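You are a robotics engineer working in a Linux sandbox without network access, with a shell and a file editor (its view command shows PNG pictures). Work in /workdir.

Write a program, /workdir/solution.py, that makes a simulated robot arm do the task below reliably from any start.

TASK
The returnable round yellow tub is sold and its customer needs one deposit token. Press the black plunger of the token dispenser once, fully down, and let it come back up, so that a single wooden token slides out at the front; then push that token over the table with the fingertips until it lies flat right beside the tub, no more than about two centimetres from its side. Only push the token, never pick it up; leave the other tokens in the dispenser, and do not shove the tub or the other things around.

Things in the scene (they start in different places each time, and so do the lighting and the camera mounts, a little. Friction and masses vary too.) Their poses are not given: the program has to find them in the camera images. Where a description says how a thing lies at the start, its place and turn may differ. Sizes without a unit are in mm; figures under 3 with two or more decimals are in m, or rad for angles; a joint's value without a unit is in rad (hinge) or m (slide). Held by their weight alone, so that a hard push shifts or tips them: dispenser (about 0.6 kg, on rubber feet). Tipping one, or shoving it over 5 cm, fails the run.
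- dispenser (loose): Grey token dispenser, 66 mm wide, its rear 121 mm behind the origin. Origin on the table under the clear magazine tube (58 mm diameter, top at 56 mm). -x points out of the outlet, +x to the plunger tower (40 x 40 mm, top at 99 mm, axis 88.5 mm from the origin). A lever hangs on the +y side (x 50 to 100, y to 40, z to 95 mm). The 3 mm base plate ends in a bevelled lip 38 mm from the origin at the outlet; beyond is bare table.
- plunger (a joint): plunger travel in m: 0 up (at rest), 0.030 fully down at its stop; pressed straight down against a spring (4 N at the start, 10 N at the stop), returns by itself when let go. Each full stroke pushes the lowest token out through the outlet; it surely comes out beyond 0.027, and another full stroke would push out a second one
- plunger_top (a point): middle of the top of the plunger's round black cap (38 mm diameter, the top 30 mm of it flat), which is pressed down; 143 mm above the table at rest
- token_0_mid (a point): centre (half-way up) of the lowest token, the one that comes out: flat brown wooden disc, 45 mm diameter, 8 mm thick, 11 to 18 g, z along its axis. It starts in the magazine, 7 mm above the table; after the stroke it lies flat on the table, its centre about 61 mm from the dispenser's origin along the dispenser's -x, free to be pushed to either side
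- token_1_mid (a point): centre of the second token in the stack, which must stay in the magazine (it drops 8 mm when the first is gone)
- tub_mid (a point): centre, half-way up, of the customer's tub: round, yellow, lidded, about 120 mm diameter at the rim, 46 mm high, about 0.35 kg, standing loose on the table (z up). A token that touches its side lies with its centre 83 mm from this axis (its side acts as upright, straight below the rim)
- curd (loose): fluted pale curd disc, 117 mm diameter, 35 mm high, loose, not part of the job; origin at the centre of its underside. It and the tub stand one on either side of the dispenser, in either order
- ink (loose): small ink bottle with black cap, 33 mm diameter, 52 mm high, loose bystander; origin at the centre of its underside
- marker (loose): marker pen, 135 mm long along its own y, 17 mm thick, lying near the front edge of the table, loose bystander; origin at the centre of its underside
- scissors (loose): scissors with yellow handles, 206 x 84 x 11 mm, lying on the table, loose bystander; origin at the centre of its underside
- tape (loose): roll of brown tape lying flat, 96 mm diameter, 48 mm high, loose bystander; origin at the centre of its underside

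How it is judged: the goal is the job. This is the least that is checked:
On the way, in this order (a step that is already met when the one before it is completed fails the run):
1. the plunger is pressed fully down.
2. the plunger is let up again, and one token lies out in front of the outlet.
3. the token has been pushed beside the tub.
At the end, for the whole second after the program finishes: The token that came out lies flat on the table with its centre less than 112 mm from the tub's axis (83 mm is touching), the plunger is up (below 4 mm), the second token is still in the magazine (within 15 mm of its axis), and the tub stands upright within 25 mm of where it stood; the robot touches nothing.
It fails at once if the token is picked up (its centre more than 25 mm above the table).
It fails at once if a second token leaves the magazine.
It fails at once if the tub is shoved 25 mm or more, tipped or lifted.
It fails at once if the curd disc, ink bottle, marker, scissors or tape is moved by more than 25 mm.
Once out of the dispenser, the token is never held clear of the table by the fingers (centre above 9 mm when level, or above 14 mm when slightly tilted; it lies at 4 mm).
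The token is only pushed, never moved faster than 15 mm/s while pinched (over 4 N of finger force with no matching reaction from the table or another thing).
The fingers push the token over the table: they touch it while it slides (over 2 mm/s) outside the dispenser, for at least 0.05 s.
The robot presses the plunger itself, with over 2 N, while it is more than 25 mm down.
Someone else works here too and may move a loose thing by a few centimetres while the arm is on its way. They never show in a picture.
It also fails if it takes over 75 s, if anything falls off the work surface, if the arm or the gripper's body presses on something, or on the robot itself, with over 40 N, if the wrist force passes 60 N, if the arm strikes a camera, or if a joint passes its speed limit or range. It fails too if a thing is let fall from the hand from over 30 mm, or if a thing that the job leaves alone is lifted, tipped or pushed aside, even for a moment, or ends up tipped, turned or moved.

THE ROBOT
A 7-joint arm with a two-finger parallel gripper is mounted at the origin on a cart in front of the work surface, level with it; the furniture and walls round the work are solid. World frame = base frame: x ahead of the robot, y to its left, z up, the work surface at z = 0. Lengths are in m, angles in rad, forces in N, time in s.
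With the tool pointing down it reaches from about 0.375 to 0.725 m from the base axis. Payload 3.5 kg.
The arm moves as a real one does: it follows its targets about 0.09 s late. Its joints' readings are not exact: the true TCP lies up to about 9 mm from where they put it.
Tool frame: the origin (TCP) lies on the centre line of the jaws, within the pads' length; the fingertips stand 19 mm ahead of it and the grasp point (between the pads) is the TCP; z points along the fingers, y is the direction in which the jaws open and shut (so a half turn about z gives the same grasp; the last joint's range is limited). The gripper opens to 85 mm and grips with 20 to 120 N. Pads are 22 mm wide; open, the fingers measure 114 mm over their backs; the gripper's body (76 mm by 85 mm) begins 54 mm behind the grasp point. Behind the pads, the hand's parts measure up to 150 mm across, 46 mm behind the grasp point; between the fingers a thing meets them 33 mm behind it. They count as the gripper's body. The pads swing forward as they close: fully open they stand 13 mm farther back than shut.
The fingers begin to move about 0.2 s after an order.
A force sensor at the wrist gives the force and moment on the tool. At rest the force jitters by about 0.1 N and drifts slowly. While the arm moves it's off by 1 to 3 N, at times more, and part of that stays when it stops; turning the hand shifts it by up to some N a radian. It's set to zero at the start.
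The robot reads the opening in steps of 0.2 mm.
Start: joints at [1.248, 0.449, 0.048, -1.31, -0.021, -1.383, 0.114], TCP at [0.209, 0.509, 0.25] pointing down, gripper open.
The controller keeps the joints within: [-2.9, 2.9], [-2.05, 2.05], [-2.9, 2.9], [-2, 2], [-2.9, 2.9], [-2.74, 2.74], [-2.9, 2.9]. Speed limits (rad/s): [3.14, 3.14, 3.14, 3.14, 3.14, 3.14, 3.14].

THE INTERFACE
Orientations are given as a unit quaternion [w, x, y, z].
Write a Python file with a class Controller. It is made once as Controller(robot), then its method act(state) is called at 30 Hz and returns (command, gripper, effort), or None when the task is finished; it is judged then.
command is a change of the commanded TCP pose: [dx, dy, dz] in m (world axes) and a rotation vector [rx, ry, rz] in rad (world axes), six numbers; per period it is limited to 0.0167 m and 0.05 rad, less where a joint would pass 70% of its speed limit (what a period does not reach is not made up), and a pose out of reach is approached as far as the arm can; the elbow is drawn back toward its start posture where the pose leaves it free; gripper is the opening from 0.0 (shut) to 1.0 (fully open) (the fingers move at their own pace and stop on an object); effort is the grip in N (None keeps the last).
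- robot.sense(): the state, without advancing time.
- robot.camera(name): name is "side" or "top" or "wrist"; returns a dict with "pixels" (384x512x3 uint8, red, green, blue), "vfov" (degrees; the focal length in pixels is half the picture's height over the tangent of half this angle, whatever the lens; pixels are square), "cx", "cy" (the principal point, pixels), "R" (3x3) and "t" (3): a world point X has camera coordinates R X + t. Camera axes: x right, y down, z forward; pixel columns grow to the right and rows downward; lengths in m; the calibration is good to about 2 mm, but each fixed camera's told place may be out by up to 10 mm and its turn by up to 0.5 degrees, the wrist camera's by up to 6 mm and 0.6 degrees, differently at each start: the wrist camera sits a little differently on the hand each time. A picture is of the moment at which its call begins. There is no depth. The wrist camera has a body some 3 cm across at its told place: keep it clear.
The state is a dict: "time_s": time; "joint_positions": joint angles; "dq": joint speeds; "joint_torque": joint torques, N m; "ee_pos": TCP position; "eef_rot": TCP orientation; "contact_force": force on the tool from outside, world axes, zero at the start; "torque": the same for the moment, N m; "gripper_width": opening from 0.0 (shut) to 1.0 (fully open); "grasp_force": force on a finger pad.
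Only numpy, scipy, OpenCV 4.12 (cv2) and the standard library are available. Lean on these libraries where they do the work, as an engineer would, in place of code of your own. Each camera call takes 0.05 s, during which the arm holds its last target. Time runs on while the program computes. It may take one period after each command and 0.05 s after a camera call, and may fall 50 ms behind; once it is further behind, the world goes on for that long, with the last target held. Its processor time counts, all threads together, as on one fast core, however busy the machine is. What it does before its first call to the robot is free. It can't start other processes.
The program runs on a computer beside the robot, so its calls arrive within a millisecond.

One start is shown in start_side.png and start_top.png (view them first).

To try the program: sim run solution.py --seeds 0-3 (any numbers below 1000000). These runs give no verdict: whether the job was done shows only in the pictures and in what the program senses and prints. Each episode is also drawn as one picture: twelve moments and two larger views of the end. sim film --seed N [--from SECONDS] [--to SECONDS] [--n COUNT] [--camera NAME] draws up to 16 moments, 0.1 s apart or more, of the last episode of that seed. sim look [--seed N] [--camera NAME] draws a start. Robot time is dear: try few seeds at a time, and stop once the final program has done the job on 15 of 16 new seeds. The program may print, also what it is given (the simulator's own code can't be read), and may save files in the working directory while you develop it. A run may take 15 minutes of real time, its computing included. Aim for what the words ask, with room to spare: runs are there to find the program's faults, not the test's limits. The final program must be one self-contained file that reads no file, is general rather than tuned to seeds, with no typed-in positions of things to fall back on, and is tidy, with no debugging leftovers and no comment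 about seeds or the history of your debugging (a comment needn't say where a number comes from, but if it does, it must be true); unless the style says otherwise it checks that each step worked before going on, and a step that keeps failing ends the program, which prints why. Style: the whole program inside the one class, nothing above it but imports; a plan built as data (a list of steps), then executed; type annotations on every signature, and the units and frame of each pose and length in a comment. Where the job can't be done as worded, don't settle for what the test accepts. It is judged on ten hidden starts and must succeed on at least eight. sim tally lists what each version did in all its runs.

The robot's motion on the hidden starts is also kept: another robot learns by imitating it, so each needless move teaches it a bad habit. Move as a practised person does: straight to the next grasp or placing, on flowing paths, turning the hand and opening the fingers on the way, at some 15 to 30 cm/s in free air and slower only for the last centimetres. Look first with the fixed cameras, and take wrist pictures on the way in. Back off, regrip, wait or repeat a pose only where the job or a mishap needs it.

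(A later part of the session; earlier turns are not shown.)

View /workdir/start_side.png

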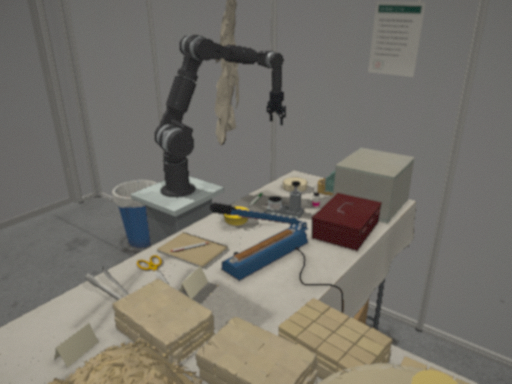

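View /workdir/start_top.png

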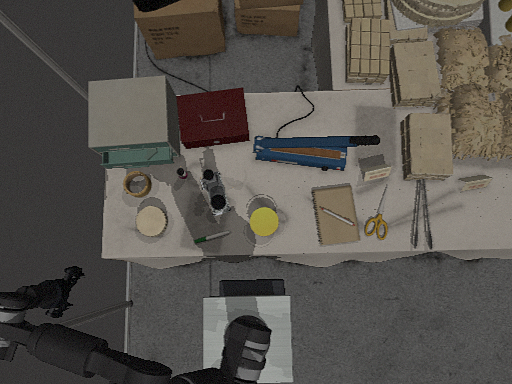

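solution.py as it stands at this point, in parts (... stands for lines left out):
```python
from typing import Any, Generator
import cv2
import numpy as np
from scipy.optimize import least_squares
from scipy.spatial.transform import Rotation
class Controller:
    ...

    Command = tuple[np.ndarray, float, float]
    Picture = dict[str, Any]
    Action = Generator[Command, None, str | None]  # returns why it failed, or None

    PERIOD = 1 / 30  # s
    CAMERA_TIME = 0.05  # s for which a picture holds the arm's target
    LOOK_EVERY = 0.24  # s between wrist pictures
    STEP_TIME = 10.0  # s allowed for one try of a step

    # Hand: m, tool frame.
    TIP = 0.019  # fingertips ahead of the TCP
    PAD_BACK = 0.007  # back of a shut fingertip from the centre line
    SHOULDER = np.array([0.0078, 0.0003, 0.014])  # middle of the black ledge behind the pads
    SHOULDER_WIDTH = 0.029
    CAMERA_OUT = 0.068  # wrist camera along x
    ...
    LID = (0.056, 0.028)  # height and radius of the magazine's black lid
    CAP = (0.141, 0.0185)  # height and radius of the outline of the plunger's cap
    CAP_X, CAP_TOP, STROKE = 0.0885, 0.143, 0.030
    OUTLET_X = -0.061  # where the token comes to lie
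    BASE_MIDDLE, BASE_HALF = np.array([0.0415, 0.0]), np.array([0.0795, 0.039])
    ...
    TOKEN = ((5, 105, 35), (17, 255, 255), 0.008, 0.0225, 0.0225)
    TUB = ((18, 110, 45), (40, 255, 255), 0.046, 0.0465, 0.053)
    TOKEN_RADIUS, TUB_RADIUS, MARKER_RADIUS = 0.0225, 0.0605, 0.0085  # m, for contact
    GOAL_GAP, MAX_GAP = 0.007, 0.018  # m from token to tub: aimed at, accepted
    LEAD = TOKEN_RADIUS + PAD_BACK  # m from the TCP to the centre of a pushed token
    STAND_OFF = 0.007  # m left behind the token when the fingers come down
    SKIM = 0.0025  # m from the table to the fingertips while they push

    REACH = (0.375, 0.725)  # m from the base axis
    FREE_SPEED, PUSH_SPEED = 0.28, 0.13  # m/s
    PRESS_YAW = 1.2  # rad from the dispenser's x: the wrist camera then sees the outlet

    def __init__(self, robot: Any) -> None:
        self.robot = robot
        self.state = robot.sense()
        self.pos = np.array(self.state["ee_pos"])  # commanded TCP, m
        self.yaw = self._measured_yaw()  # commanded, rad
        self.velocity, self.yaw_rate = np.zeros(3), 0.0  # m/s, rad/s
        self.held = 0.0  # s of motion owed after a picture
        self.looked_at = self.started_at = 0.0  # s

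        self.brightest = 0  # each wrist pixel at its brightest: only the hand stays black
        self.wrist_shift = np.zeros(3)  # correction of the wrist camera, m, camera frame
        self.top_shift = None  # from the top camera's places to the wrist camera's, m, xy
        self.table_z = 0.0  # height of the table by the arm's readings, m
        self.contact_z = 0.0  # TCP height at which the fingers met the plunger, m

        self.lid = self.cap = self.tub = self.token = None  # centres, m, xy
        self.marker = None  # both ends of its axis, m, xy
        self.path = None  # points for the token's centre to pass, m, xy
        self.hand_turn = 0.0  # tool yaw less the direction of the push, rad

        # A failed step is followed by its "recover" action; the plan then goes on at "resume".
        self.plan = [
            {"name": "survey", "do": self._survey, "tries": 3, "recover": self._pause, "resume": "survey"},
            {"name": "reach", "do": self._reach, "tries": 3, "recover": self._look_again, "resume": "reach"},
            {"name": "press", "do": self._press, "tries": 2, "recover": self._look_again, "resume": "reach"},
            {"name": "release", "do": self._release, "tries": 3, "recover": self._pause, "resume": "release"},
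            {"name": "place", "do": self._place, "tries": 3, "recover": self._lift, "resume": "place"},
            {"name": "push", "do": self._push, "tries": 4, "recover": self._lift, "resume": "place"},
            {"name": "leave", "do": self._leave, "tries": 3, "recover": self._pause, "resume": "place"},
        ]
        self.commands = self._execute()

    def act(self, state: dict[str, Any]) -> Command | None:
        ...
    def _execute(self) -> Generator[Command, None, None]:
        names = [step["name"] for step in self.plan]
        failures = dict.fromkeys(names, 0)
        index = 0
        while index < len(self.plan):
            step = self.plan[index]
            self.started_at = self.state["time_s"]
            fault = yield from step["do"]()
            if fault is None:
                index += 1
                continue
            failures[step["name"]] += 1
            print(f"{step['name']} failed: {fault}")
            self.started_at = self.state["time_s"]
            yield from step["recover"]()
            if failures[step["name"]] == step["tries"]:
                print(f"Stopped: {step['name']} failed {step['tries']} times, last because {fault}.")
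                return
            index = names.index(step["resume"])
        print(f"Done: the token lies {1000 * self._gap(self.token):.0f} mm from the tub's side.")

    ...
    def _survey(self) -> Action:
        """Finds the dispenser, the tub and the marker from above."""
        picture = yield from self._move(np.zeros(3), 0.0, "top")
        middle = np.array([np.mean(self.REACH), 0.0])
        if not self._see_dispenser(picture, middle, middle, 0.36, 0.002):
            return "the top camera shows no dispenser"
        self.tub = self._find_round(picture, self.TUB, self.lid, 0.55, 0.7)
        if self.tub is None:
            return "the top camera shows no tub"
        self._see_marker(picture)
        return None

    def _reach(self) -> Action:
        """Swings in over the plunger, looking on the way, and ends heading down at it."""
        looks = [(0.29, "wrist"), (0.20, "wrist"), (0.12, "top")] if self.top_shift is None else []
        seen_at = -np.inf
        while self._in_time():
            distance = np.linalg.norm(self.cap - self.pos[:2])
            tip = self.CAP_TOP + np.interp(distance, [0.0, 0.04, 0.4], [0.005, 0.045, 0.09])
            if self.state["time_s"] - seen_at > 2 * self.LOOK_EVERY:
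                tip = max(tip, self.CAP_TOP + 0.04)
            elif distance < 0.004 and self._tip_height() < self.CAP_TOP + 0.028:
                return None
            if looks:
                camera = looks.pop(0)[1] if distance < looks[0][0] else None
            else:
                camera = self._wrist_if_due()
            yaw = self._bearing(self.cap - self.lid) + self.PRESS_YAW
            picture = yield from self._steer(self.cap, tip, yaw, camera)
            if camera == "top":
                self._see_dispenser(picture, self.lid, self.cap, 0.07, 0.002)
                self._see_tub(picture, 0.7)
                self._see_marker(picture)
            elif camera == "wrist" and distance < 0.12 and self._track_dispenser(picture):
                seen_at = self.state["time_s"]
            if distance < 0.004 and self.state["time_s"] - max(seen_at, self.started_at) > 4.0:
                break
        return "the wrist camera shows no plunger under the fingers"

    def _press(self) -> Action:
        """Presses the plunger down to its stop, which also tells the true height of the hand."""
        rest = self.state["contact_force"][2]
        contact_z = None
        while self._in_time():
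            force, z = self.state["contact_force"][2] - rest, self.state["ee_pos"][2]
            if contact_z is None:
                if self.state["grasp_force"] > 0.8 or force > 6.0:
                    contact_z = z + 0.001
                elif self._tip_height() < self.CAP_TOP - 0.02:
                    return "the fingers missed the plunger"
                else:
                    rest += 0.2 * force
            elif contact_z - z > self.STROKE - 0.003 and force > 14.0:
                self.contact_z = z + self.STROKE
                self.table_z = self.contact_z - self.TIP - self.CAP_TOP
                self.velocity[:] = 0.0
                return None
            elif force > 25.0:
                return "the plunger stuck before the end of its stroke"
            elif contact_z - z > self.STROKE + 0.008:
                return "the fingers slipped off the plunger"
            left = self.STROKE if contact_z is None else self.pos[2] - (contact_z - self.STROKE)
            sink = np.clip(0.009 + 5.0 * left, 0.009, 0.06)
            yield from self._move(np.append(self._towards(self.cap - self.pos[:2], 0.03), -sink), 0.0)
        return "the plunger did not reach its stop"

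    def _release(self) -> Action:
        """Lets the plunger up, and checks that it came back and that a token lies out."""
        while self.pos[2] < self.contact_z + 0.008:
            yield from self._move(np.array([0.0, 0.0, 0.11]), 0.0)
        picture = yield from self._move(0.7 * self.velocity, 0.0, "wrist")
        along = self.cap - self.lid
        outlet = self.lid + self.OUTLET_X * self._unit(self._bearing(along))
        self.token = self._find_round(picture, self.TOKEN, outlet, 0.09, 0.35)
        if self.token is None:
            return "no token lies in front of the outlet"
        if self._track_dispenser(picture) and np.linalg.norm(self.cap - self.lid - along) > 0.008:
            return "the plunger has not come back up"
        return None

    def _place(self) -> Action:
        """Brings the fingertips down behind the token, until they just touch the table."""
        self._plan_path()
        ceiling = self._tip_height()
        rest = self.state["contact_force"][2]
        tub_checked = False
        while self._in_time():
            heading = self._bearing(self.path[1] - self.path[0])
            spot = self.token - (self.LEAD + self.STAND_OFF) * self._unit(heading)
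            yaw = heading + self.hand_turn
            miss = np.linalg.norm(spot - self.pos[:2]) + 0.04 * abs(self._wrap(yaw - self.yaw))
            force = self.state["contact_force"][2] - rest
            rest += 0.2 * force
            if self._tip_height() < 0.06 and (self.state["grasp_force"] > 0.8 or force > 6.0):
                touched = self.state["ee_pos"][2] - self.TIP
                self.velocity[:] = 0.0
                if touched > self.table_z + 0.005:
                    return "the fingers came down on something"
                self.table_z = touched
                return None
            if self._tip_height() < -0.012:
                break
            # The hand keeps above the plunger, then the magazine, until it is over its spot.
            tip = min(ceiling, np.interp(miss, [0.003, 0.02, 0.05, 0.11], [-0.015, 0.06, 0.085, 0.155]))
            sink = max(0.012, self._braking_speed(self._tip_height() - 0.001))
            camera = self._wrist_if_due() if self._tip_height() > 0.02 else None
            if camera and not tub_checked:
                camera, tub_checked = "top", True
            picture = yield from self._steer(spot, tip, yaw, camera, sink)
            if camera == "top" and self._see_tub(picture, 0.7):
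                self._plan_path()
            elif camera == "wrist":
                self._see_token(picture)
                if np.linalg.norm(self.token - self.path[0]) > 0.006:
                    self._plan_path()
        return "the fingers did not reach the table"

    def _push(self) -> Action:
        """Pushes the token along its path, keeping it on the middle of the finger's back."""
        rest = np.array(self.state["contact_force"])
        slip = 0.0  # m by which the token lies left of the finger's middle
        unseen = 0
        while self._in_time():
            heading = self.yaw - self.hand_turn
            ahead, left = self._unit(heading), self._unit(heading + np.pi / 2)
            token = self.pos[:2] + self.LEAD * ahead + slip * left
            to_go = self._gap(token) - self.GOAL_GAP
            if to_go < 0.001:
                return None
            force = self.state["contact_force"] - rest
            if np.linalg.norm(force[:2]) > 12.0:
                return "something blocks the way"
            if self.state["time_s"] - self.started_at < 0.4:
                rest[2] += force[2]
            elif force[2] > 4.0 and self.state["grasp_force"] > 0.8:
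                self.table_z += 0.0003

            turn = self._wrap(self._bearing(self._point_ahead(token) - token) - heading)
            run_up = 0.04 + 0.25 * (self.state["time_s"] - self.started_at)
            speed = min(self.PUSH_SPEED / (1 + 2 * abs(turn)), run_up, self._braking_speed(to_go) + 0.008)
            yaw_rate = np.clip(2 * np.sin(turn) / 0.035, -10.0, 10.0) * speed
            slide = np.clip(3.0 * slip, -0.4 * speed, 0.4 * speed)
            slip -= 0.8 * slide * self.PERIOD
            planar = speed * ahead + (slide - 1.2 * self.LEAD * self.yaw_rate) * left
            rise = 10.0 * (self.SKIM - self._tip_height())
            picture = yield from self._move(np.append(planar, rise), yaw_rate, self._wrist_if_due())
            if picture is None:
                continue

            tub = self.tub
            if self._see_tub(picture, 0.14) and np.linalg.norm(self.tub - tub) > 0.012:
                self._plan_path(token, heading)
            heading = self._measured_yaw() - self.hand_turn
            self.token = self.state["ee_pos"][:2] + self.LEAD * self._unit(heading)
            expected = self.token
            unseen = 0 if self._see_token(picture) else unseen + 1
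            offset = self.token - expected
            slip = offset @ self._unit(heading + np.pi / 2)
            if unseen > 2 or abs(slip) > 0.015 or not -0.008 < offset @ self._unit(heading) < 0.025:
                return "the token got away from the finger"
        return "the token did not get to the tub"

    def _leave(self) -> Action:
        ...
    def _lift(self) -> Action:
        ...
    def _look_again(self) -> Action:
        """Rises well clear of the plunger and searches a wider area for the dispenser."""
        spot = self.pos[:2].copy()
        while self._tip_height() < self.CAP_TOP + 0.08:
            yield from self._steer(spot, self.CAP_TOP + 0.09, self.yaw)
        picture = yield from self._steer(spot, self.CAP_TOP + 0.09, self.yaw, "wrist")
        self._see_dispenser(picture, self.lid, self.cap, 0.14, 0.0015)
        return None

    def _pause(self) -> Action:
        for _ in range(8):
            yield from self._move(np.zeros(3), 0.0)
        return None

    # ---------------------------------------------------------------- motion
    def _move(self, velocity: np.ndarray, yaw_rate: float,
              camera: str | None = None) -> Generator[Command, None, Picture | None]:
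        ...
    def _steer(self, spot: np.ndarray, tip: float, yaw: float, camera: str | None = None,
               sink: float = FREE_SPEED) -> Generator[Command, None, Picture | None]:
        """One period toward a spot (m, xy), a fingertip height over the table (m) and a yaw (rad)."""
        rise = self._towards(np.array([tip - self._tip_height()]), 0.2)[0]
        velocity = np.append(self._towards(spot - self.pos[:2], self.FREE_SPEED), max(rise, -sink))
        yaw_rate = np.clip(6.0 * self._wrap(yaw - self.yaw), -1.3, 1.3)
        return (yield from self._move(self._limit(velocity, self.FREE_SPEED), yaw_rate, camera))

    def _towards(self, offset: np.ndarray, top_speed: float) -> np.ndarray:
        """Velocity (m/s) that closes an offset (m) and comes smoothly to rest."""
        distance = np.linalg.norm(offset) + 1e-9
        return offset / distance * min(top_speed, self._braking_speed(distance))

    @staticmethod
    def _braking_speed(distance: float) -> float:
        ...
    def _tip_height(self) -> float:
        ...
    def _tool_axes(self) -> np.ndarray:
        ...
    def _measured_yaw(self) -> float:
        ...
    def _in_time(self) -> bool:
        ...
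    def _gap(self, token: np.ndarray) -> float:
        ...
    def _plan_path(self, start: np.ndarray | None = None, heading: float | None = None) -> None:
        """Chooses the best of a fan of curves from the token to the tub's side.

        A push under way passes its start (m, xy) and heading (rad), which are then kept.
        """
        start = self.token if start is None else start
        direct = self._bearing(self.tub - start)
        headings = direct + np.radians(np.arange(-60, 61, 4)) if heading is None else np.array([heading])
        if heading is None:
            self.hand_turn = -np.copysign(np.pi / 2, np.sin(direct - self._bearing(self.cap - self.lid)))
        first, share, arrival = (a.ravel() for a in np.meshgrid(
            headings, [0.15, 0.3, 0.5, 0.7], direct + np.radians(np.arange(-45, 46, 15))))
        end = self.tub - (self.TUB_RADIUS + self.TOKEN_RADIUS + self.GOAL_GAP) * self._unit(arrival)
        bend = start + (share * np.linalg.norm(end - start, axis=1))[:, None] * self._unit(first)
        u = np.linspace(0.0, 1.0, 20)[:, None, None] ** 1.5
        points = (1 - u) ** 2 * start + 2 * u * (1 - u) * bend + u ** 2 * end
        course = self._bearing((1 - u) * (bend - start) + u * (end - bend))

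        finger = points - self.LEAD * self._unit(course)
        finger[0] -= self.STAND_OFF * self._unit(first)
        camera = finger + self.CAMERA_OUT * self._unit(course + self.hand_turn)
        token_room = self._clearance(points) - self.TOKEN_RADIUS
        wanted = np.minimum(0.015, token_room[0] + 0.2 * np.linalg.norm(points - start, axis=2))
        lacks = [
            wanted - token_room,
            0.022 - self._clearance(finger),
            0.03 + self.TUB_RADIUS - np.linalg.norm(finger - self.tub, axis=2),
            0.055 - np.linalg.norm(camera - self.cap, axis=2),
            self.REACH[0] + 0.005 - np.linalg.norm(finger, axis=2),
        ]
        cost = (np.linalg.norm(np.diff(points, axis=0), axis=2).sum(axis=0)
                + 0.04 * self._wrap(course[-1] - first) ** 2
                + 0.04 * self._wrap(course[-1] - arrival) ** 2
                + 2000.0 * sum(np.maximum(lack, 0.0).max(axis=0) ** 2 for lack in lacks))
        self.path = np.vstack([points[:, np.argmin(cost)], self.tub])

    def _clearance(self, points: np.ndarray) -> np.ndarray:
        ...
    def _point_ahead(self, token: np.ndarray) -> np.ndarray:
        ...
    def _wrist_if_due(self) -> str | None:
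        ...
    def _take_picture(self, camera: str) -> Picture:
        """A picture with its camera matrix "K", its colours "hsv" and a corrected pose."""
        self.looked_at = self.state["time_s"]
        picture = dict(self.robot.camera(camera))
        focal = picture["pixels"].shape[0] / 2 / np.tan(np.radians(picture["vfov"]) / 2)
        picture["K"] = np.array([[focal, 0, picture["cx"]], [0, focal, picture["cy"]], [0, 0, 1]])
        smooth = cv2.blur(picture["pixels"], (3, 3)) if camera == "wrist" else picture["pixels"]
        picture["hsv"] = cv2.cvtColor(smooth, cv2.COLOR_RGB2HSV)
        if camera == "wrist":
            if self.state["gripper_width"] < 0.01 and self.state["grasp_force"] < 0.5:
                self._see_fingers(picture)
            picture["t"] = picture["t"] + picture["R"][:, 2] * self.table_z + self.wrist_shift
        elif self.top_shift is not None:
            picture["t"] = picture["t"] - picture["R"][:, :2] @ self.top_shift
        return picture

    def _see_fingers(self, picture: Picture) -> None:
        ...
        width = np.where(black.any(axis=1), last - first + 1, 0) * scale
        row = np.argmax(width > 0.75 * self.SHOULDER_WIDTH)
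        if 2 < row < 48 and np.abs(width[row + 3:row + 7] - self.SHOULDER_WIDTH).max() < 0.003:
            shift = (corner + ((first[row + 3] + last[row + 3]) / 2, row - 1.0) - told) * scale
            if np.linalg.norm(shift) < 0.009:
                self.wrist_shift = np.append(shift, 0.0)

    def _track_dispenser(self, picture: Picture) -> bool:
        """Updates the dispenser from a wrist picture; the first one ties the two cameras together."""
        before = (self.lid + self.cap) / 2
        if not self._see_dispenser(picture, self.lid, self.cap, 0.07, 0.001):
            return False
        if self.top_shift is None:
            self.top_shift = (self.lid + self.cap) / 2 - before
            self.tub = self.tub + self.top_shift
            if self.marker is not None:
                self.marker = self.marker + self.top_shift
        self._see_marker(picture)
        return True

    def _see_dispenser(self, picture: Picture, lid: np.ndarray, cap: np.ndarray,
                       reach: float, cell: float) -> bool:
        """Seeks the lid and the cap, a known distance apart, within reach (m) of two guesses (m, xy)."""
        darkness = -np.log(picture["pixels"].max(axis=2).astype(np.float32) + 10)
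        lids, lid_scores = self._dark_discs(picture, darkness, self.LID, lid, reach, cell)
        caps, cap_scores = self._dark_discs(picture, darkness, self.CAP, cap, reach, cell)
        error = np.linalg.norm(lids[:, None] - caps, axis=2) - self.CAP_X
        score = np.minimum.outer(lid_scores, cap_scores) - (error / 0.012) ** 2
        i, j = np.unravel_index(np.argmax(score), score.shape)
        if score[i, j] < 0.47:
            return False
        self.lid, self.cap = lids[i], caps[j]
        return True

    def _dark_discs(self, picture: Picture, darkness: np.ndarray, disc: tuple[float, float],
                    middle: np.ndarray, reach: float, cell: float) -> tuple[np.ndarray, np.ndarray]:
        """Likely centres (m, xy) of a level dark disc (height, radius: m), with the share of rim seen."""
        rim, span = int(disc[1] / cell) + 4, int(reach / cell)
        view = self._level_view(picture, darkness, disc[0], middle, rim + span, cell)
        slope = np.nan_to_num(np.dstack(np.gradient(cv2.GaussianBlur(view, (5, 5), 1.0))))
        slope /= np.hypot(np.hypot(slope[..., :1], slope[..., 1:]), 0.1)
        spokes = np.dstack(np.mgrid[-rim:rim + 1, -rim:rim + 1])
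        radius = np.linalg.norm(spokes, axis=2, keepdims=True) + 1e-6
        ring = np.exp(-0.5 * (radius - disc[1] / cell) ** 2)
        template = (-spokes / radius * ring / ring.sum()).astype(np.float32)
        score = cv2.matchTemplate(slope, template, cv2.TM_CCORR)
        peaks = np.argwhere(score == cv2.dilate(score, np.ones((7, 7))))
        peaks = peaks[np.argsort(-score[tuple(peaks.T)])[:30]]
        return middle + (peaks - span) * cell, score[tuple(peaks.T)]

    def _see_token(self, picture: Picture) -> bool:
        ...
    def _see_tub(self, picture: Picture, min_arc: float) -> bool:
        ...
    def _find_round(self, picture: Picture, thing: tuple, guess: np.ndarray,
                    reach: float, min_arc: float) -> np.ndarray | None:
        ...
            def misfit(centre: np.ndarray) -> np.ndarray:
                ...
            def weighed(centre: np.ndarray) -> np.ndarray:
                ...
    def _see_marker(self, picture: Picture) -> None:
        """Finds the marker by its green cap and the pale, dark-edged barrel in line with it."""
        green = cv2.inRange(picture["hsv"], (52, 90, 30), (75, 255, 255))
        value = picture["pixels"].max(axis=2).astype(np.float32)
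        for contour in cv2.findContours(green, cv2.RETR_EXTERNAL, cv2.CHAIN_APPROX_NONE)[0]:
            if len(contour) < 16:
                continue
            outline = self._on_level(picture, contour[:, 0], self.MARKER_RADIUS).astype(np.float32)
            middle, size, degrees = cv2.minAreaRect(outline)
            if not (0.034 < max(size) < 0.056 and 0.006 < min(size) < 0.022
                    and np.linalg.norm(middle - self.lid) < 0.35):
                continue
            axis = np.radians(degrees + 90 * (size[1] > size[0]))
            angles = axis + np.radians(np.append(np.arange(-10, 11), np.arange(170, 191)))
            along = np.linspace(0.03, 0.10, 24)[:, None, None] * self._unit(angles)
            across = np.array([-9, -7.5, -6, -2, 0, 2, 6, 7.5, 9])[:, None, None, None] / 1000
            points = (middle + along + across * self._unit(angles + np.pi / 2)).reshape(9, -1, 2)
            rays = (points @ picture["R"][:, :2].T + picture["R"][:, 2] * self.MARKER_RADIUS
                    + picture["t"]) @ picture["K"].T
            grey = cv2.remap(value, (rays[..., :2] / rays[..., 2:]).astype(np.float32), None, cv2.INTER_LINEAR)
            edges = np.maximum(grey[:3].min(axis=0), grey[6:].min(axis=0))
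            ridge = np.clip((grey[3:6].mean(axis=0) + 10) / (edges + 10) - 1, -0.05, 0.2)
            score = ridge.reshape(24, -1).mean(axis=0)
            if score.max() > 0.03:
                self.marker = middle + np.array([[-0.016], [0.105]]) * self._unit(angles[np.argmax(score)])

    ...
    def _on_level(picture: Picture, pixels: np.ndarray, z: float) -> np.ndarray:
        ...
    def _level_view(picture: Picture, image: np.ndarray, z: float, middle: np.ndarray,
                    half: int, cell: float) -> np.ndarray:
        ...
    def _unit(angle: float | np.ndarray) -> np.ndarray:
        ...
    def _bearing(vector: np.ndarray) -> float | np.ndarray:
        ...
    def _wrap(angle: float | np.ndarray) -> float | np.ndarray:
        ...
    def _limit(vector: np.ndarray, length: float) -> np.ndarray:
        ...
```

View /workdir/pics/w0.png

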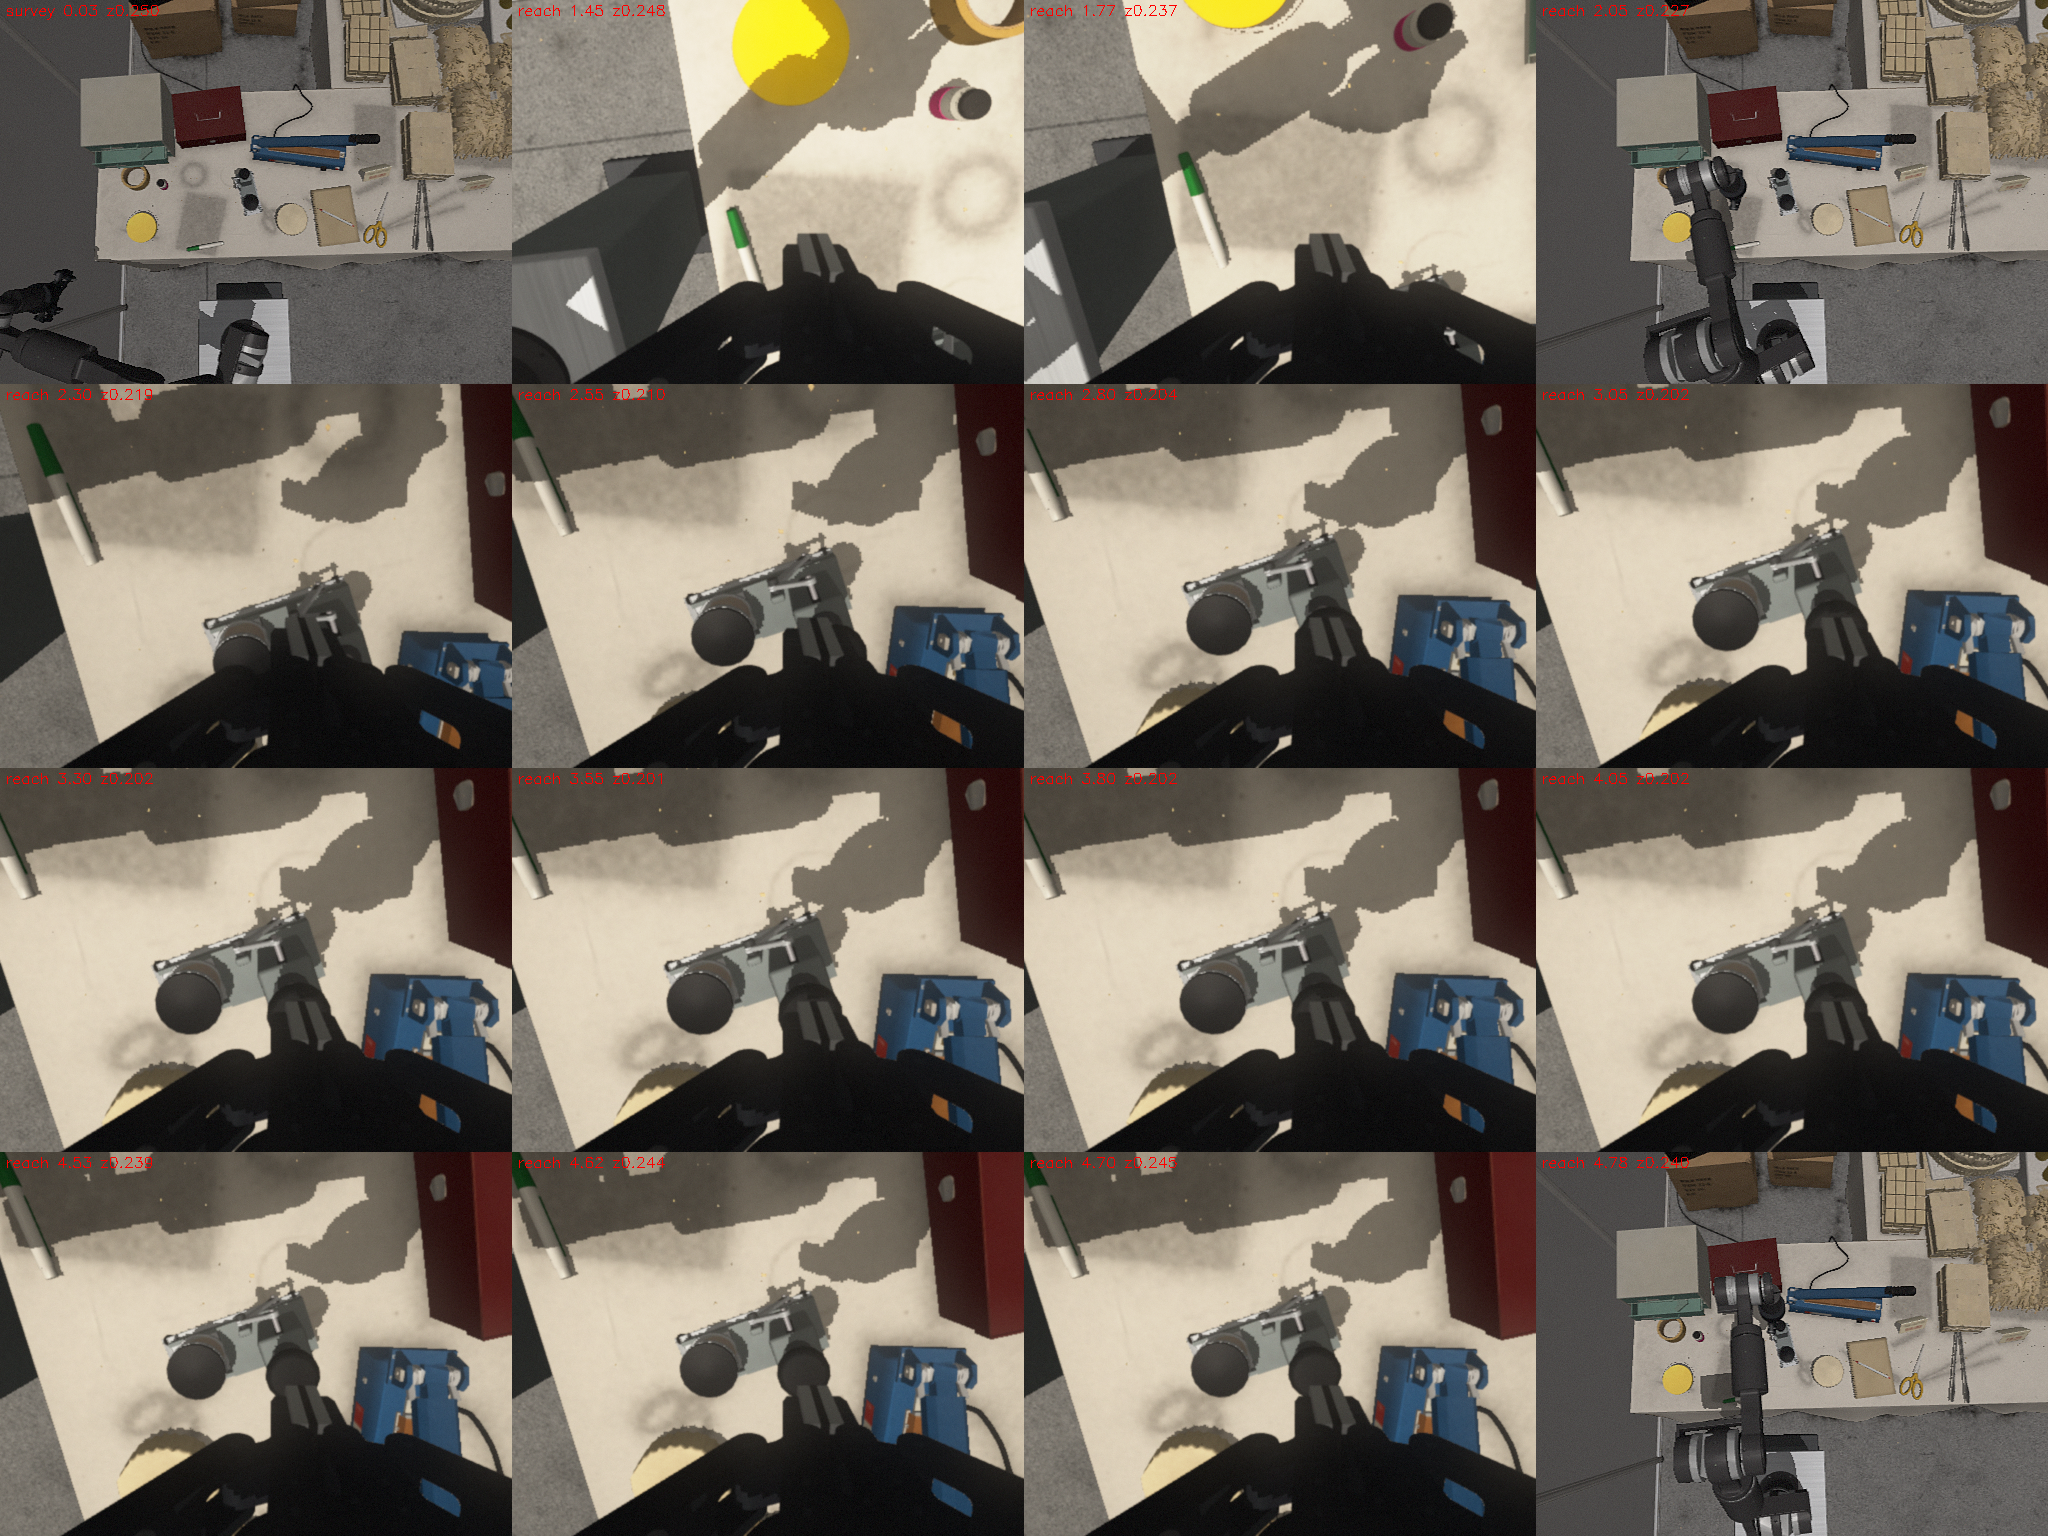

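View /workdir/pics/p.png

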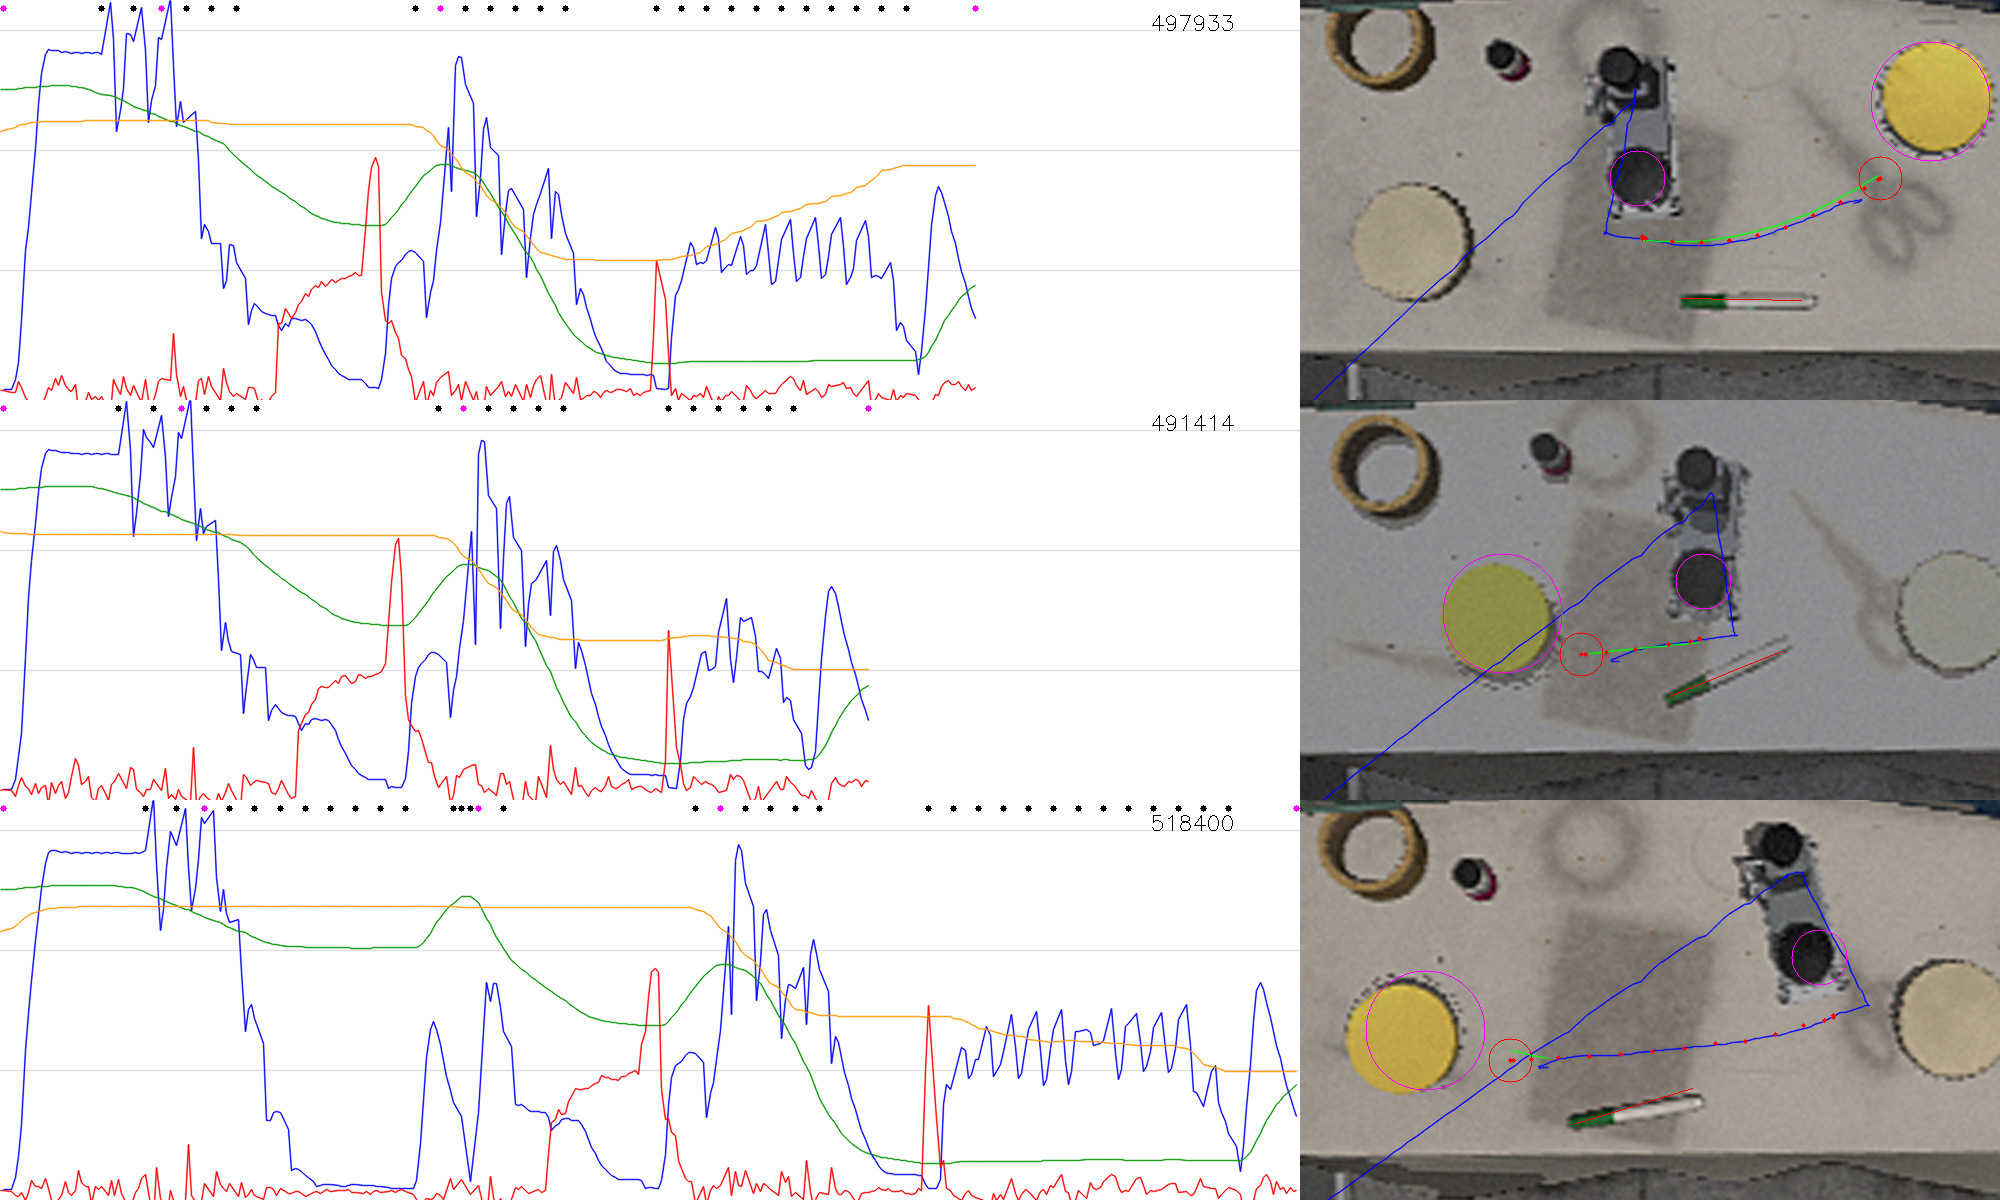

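```bash
cd /workdir; python3 - <<'E'
s=open('solution.py').read()
def rep(a,b):
    global s
    assert s.count(a)==1,a
    s=s.replace(a,b)
def block(a,b,new):
    global s
    i=s.index(a); j=s.index(b,i); s=s[:i]+new+s[j:]
rep("LOOK_EVERY = 0.24","LOOK_EVERY = 0.27")
rep("PRESS_YAW = 1.2 ","PRESS_YAW = 1.1 ")
block("        # A failed step is followed","        self.commands =",'''        # Pictures to take on the way in: m still to go to the plunger, and the camera.
        self.looks = [(0.30, "wrist"), (0.21, "wrist"), (0.12, "top")]
        # A step that fails is followed by its "recover" action; the plan then goes on at "resume".
        self.plan = [
            {"name": "survey", "do": self._survey, "tries": 3, "recover": self._pause, "resume": "survey"},
            {"name": "reach", "do": self._reach, "tries": 3, "recover": self._look_again, "resume": "reach"},
            {"name": "press", "do": self._press, "tries": 2, "recover": self._look_again, "resume": "reach"},
            {"name": "release", "do": self._release, "tries": 3, "recover": self._pause, "resume": "release"},
            {"name": "place", "do": self._place, "tries": 3, "recover": self._lift, "resume": "place"},
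            {"name": "push", "do": self._push, "tries": 4, "recover": self._lift, "resume": "leave"},
            {"name": "leave", "do": self._leave, "tries": 4, "recover": None, "resume": "place"},
        ]
''')
rep('''            self.started_at = self.state["time_s"]
            yield from step["recover"]()
''','''            if step["recover"]:
                yield from step["recover"]()
''')
rep('''        if not self._see_dispenser(picture, middle, middle, 0.36, 0.002):
            return "the top camera shows no dispenser"
''','''        self.lid = self.cap = np.array([np.mean(self.REACH), 0.0])
        if not self._see_dispenser(picture, 0.36, 0.002):
            return "the top camera shows no dispenser"
''')
rep('''        middle = np.array([np.mean(self.REACH), 0.0])
''','')
block('''        looks = [(0.29''','''    def _press''','''        seen_at = -np.inf
        waited = 0
        while self._in_time() and waited < 30:
            distance = np.linalg.norm(self.cap - self.pos[:2])
            tip = self.CAP_TOP + np.interp(distance, [0.0, 0.03, 0.4], [0.005, 0.05, 0.09])
            if self.state["time_s"] - seen_at > 2 * self.LOOK_EVERY:
                tip = max(tip, self.CAP_TOP + 0.045)
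                waited += distance < 0.004
            elif distance < 0.004 and self._tip_height() < self.CAP_TOP + 0.03:
                return None
            if self.looks:
                camera = self.looks.pop(0)[1] if distance < self.looks[0][0] else None
            else:
                camera = self._wrist_if_due()
            yaw = self._bearing(self.cap - self.lid) + self.PRESS_YAW
            picture = yield from self._steer(self.cap, tip, yaw, camera)
            if camera == "top":
                self._see_dispenser(picture, 0.07, 0.002)
                self._see_tub(picture, 0.7)
                self._see_marker(picture)
            elif camera == "wrist" and not self.looks and self._track_dispenser(picture):
                seen_at = self.state["time_s"]
        return "the wrist camera shows no plunger under the fingers"

''')
rep('''                self.table_z = self.contact_z - self.TIP - self.CAP_TOP
                self.velocity[:] = 0.0
                return None
            elif force > 25.0:
''','''                self.table_z = self.contact_z - self.TIP - self.CAP_TOP
                self._ease_off()
                return None
            elif force > 25.0:
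                self._ease_off()
''')
rep("self.contact_z + 0.008:","self.contact_z + 0.005:")
rep("self._move(0.7 * self.velocity, 0.0","self._move(0.9 * self.velocity, 0.0")
rep('''                self.velocity[:] = 0.0
                if touched''','''                self._ease_off()
                if touched''')
rep("sink = max(0.012, self._braking_speed(self._tip_height() - 0.001))","sink = max(0.017, self._braking_speed(self._tip_height() + 0.001))")
rep('''            if np.linalg.norm(force[:2]) > 12.0:
                return "something blocks the way"
''','''            if np.linalg.norm(force[:2]) > 12.0:
                self.velocity *= -0.3
                return "something blocks the way"
            if (token - self.path[-1]) @ ahead > -0.01:
                return "the token passed the end of its path"
''')
block('''        """Rises well clear of''','''    def _pause''','''        """Rises and draws aside, so that the fingers hide nothing, and searches a wider area."""
        while self._tip_height() < self.CAP_TOP + 0.03:
            yield from self._steer(self.pos[:2], self.CAP_TOP + 0.09, self.yaw)
        spot = self.pos[:2] - 0.04 * self._unit(self.yaw)
        while np.linalg.norm(spot - self.pos[:2]) > 0.004:
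            yield from self._steer(spot, self.CAP_TOP + 0.09, self.yaw)
        picture = yield from self._steer(spot, self.CAP_TOP + 0.09, self.yaw, "wrist")
        self._see_dispenser(picture, 0.14, 0.0015)
        return None

''')
rep('''    def _towards(self''','''    def _ease_off(self) -> None:
        """Turns back at once from a hard contact below the fingers."""
        self.velocity = np.array([0.0, 0.0, 0.04])

    def _towards(self''')
rep('''        self.path = np.vstack([points[:, np.argmin(cost)], self.tub])
''','''        best = np.argmin(cost)
        beyond = end[best] + 0.04 * self._unit(course[-1, best])  # to steer by on the last stretch
        self.path = np.vstack([points[:, best], beyond])
''')
rep("+ 0.04 * self._wrap(course[-1] - arrival) ** 2","+ 0.06 * self._wrap(course[-1] - arrival) ** 2")
block('''    def _track_dispenser''','''    def _dark_discs''','''    def _track_dispenser(self, picture: Picture) -> bool:
        """Follows the dispenser in a wrist picture, and tells whether the cap itself was seen.

        The first sighting ties the top camera's places to the wrist camera's.
        """
        before = (self.lid + self.cap) / 2
        cap_seen = self._see_dispenser(picture, 0.07, 0.001)
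        if not cap_seen:
            lids, scores = self._dark_discs(picture, self.LID, self.lid, 0.07, 0.001)
            if scores[0] < 0.65:
                return False
            self.lid, self.cap = lids[0], self.cap + lids[0] - self.lid
        if self.top_shift is None:
            self.top_shift = (self.lid + self.cap) / 2 - before
            self.tub = self.tub + self.top_shift
            if self.marker is not None:
                self.marker = self.marker + self.top_shift
        self._see_marker(picture)
        return cap_seen

    def _see_dispenser(self, picture: Picture, reach: float, cell: float) -> bool:
        """Seeks the lid and the cap, a known distance apart, within reach (m) on a grid (cell, m)."""
        lids, lid_scores = self._dark_discs(picture, self.LID, self.lid, reach, cell)
        caps, cap_scores = self._dark_discs(picture, self.CAP, self.cap, reach, cell)
        along = caps - lids[:, None]
        stretched = np.linalg.norm(along, axis=2) - self.CAP_X
        turned = np.minimum(np.linalg.norm(along - (self.cap - self.lid), axis=2) / 0.015, 1.0)
        score = np.minimum.outer(lid_scores - 0.1, cap_scores) - (stretched / 0.012) ** 2 - 0.12 * turned ** 2
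        i, j = np.unravel_index(np.argmax(score), score.shape)
        if score[i, j] < 0.42:
            return False
        self.lid, self.cap = lids[i], caps[j]
        return True

''')
rep('''picture: Picture, darkness: np.ndarray, disc: tuple[float, float],
                    middle: np.ndarray, reach: float,''','''picture: Picture, disc: tuple[float, float], middle: np.ndarray,
                    reach: float,''')
rep('''with the share of rim seen."""
''','''by the share of rim seen."""
        darkness = -np.log(picture["value"] + 10)
''')
rep('''        value = picture["pixels"].max(axis=2).astype(np.float32)
''','')
rep('''            grey = cv2.remap(value, (rays[..., :2] / rays[..., 2:]).astype(np.float32), None, cv2.INTER_LINEAR)
''','''            pixels = (rays[..., :2] / rays[..., 2:]).astype(np.float32)
            grey = cv2.remap(picture["value"], pixels, None, cv2.INTER_LINEAR)
''')
rep('''        smooth = cv2.blur(''','''        picture["value"] = np.maximum.reduce(cv2.split(picture["pixels"])).astype(np.float32)
        smooth = cv2.blur(''')
rep('''"K", its colours "hsv" and a corrected pose''','''"K", brightness "value", colours "hsv" and corrected pose''')
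open('solution.py','w').write(s)
E
sed -i "s/if k!='hsv'/if k not in('hsv','value')/" dev_tail.py
python3 off.py | cut -c1-170 | grep -vE '^(desc|push 1[2-4]|app [01])' | head -60
cat solution.py dev_tail.py > dev.py; sim run dev.py --seeds 11,13,14,15 2>&1 | grep -v drawn
```

```text
0 None [0.47  0.046] [0.554 0.02 ] [0.4257 0.382 ] [0.3489 0.1465 0.3638 0.0264] 0.064 0.008 head 3
1 None [0.464 0.19 ] [0.548 0.212] [0.3955 0.4164] [0.3306 0.1472 0.3391 0.0265] 0.042 0.007 head 7
2 None [0.526 0.158] [0.612 0.136] [0.4798 0.3439] [0.3865 0.1927 0.387  0.0717] 0.052 0.011 head 2
3 None [0.468 0.132] [0.556 0.14 ] [ 0.5471 -0.1545] [ 0.3488  0.093   0.3473 -0.028 ] 0.044 0.008 head -7
4 None [0.524 0.042] [0.608 0.02 ] [ 0.4362 -0.168 ] [0.3505 0.1415 0.401  0.0315] 0.047 0.007 head -9
5 None [0.5   0.038] [0.586 0.026] [ 0.4129 -0.1546] [0.3658 0.1532 0.3718 0.0323] 0.046 0.008 head -4
6 None [0.466 0.074] [0.554 0.07 ] [0.4276 0.2748] [ 0.352   0.1081  0.4045 -0.0009] 0.047 0.007 head 12
7 None [0.514 0.134] [0.6  0.12] [0.4163 0.2702] [ 0.333   0.1172  0.3567 -0.0014] 0.043 0.008 head 10
8 None [0.52  0.116] [0.606 0.13 ] [0.3822 0.3415] [ 0.3519  0.0839  0.3234 -0.0337] 0.046 0.009 head 5
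9 None [0.49  0.126] [0.576 0.14 ] [ 0.4527 -0.1052] [0.3609 0.1433 0.3682 0.0225] 0.046 0.008 head -4
10 None [0.498 0.12 ] [0.584 0.1  ] [ 0.4472 -0.1226] [0.3687 0.1534 0.363  0.0325] 0.054 0.009 head -5
11 None [ 0.464 -0.022] [ 0.55  -0.046] [ 0.3868 -0.1346] [0.3537 0.178  0.3614 0.0572] 0.059 0.009 head -9
12 None [0.516 0.126] [0.6   0.108] [ 0.4626 -0.1328] [ 0.3482  0.09    0.3551 -0.0308] 0.044 0.009 head -7
13 None [0.512 0.12 ] [0.598 0.106] [0.4632 0.3311] [0.4077 0.1738 0.431  0.055 ] 0.047 0.008 head 10
14 None [ 0.49  -0.026] [ 0.574 -0.006] [0.4078 0.3676] [0.3299 0.2046 0.3467 0.0847] 0.054 0.008 head 6
15 None [0.562 0.07 ] [0.648 0.046] [0.4082 0.4175] [0.3687 0.1463 0.3548 0.0261] 0.052 0.008 head 4
fix [0.0021 0.0021 0.    ]
 0.05 [0. 0. 0.] 0.014 0.001
app 2.20 [0.0021 0.0022 0.    ] 0.016 0.003
app 2.55 [0.0022 0.0022 0.    ] [0.47 0.14] [0.56  0.145] mk [ 0.3456  0.1029  0.3588 -0.0173] 0.012 0.001
app 2.90 [0.0021 0.0023 0.    ] [0.47 0.14] [0.559 0.144] 0.013 0.002
app 3.25 [0.0021 0.0022 0.    ] [0.47 0.14] [0.559 0.145] 0.014 0.001
hover 3.57 [0.0022 0.0022 0.    ] [0.469 0.14 ] [0.559 0.145] 0.013 0.001
down 6.20 [0.0022 0.0022 0.    ] tok [0.4065 0.1369] 0.016 0.005
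up 7.05 [0.0022 0.0022 0.    ] [0.47 0.14] [0.56  0.145] tok [0.4066 0.1368] 0.012 0.006
over 7.37 [0.0021 0.0022 0.    ] [0.47 0.14] [0.56  0.145] tok [0.4068 0.1368] 0.013 0.006
over 7.68 [0.0022 0.0023 0.    ] [0.471 0.14 ] [0.561 0.144] tok [0.4076 0.1369] 0.013 0.006
over 8.00 [0.0021 0.0022 0.    ] [0.472 0.141] [0.562 0.144] tok [0.4085 0.1368] 0.011 0.007
over 8.32 [0.0021 0.0023 0.    ] 0.016 0.006
over 8.63 [0.0022 0.0022 0.    ] tok [0.4109 0.137 ] 0.016 0.006
over 8.95 [0.0021 0.0023 0.    ] tok [0.4115 0.1368] 0.017 0.005
touch 11.88 [0.0022 0.0022 0.    ] tok [0.4112 0.1362] 0.015 0.006
push 15.78 [0.0022 0.0023 0.    ] tok [ 0.4225 -0.0775] tub [ 0.5502 -0.1541] 0.017 0.009
fix [ 0.0012 -0.0011  0.    ]
 0.05 [0. 0. 0.] 0.014 0.001
app 2.23 [ 0.0013 -0.0013  0.    ] 0.016 0.001
app 2.58 [ 0.0013 -0.0013  0.    ] 0.016 0.001
app 2.92 [ 0.0013 -0.0013  0.    ] [0.533 0.036] [0.619 0.015] mk [0.3586 0.1338 0.405  0.022 ] 0.014 0.002
app 3.27 [ 0.0013 -0.0013  0.    ] [0.533 0.035] [0.619 0.015] mk [0.3597 0.1295 0.406  0.0177] 0.013 0.002
hover 3.59 [ 0.0013 -0.0013  0.    ] [0.533 0.035] [0.619 0.015] mk [0.3602 0.1284 0.4077 0.0172] 0.012 0.002
down 6.22 [ 0.0013 -0.0013  0.    ] tok [0.4744 0.05  ] 0.018 0.009
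up 7.08 [ 0.0013 -0.0013  0.    ] [0.534 0.035] [0.619 0.015] tok [0.4717 0.05  ] 0.012 0.008
over 7.39 [ 0.0013 -0.0013  0.    ] [0.534 0.035] [0.619 0.015] tok [0.472  0.0498] mk [0.3604 0.1291 0.4075 0.0177] 0.013 0.010
over 7.71 [ 0.0013 -0.0013  0.    ] [0.534 0.036] [0.619 0.015] tok [0.4725 0.0501] mk [0.3592 0.1345 0.4049 0.0225] 0.013 0.009
over 8.03 [ 0.0013 -0.0013  0.    ] [0.534 0.036] [0.619 0.016] tok [0.4725 0.0509] mk [0.3564 0.1386 0.4072 0.0288] 0.011 0.007
over 8.34 [ 0.0013 -0.0013  0.    ] 0.015 0.007
over 8.66 [ 0.0013 -0.0013  0.    ] tok [0.4734 0.0517] 0.016 0.006
over 8.97 [ 0.0013 -0.0013  0.    ] tok [0.4734 0.0518] 0.017 0.005
touch 11.91 [ 0.0013 -0.0013  0.    ] tok [0.4743 0.0522] 0.015 0.006
push 15.01 [ 0.0013 -0.0013  0.    ] tok [ 0.462  -0.0566] 0.015 0.006
push 15.81 [ 0.0013 -0.0013  0.    ] tok [ 0.4617 -0.057 ] tub [ 0.4469 -0.1777] 0.017 0.011
fix [ 0.0032 -0.0034  0.    ]
 0.05 [0. 0. 0.] 0.016 0.001
app 2.25 [ 0.003  -0.0031  0.    ] 0.016 0.001
app 2.60 [ 0.003  -0.0031  0.    ] 0.015 0.001
app 2.95 [ 0.003  -0.0031  0.    ] mk [0.3688 0.1492 0.3748 0.0283] 0.019 0.001
app 3.30 [ 0.003  -0.0031  0.    ] [0.503 0.034] [0.59  0.024] 0.014 0.001
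hover 3.62 [ 0.003  -0.0031  0.    ] [0.503 0.034] [0.59  0.024] 0.015 0.002
down 6.25 [ 0.003  -0.0031  0.    ] tok [0.4427 0.0429] 0.016 0.007
up 7.10 [ 0.003  -0.0031  0.    ] [0.503 0.034] [0.591 0.024] tok [0.4404 0.0422] 0.015 0.008
seed 11: ran (9.87 s)
  peaks (forces smoothed over 0.04 s; joint_speed as a share of its limit): {'wrist_N': 18.45, 'joint_speed': 0.48}
  printed:
    push failed: the token got away from the finger
    Done: the token lies -0 mm from the tub's side.
    ID 511339 | survey 0.0 | reach 3.0 | press 4.3 z4.9 | release 4.8 | place 6.8 z4.1 | push 7.7 z4.1 | leave 8.5
    shifts [0. 0. 0.] [ 13. -13.]
seed 13: ran (9.83 s)
  peaks (forces smoothed over 0.04 s; joint_speed as a share of its limit): {'wrist_N': 17.08, 'joint_speed': 0.4}
  printed:
    Done: the token lies 9 mm from the tub's side.
    ID 496380 | survey 0.0 | reach 2.6 | press 4.0 z5.2 | release 4.4 | place 6.5 z3.1 | push 7.8 z3.1 | leave 8.4
    shifts [5.  2.7 0. ] [-6.  -9.5]
seed 14: ran (12.22 s)
  peaks (forces smoothed over 0.04 s; joint_speed as a share of its limit): {'wrist_N': 17.43, 'joint_speed': 0.32}
  printed:
    Done: the token lies 8 mm from the tub's side.
    ID 518400 | survey 0.0 | reach 3.1 | press 4.6 z5.0 | release 5.0 | place 7.0 z3.1 | push 10.2 z3.1 | leave 10.8
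    shifts [3. 4. 0.] [  1. -15.]
seed 15: ran (11.43 s)
  peaks (forces smoothed over 0.04 s; joint_speed as a share of its limit): {'wrist_N': 17.42, 'joint_speed': 0.39}
  printed:
    Done: the token lies 2 mm from the tub's side.
    ID 503412 | survey 0.0 | reach 2.9 | press 4.3 z5.5 | release 4.8 | place 6.8 z3.5 | push 9.3 z3.5 | leave 10.0
    shifts [-3.6  2.2  0. ] [  4.5 -11.5]
4 run
```

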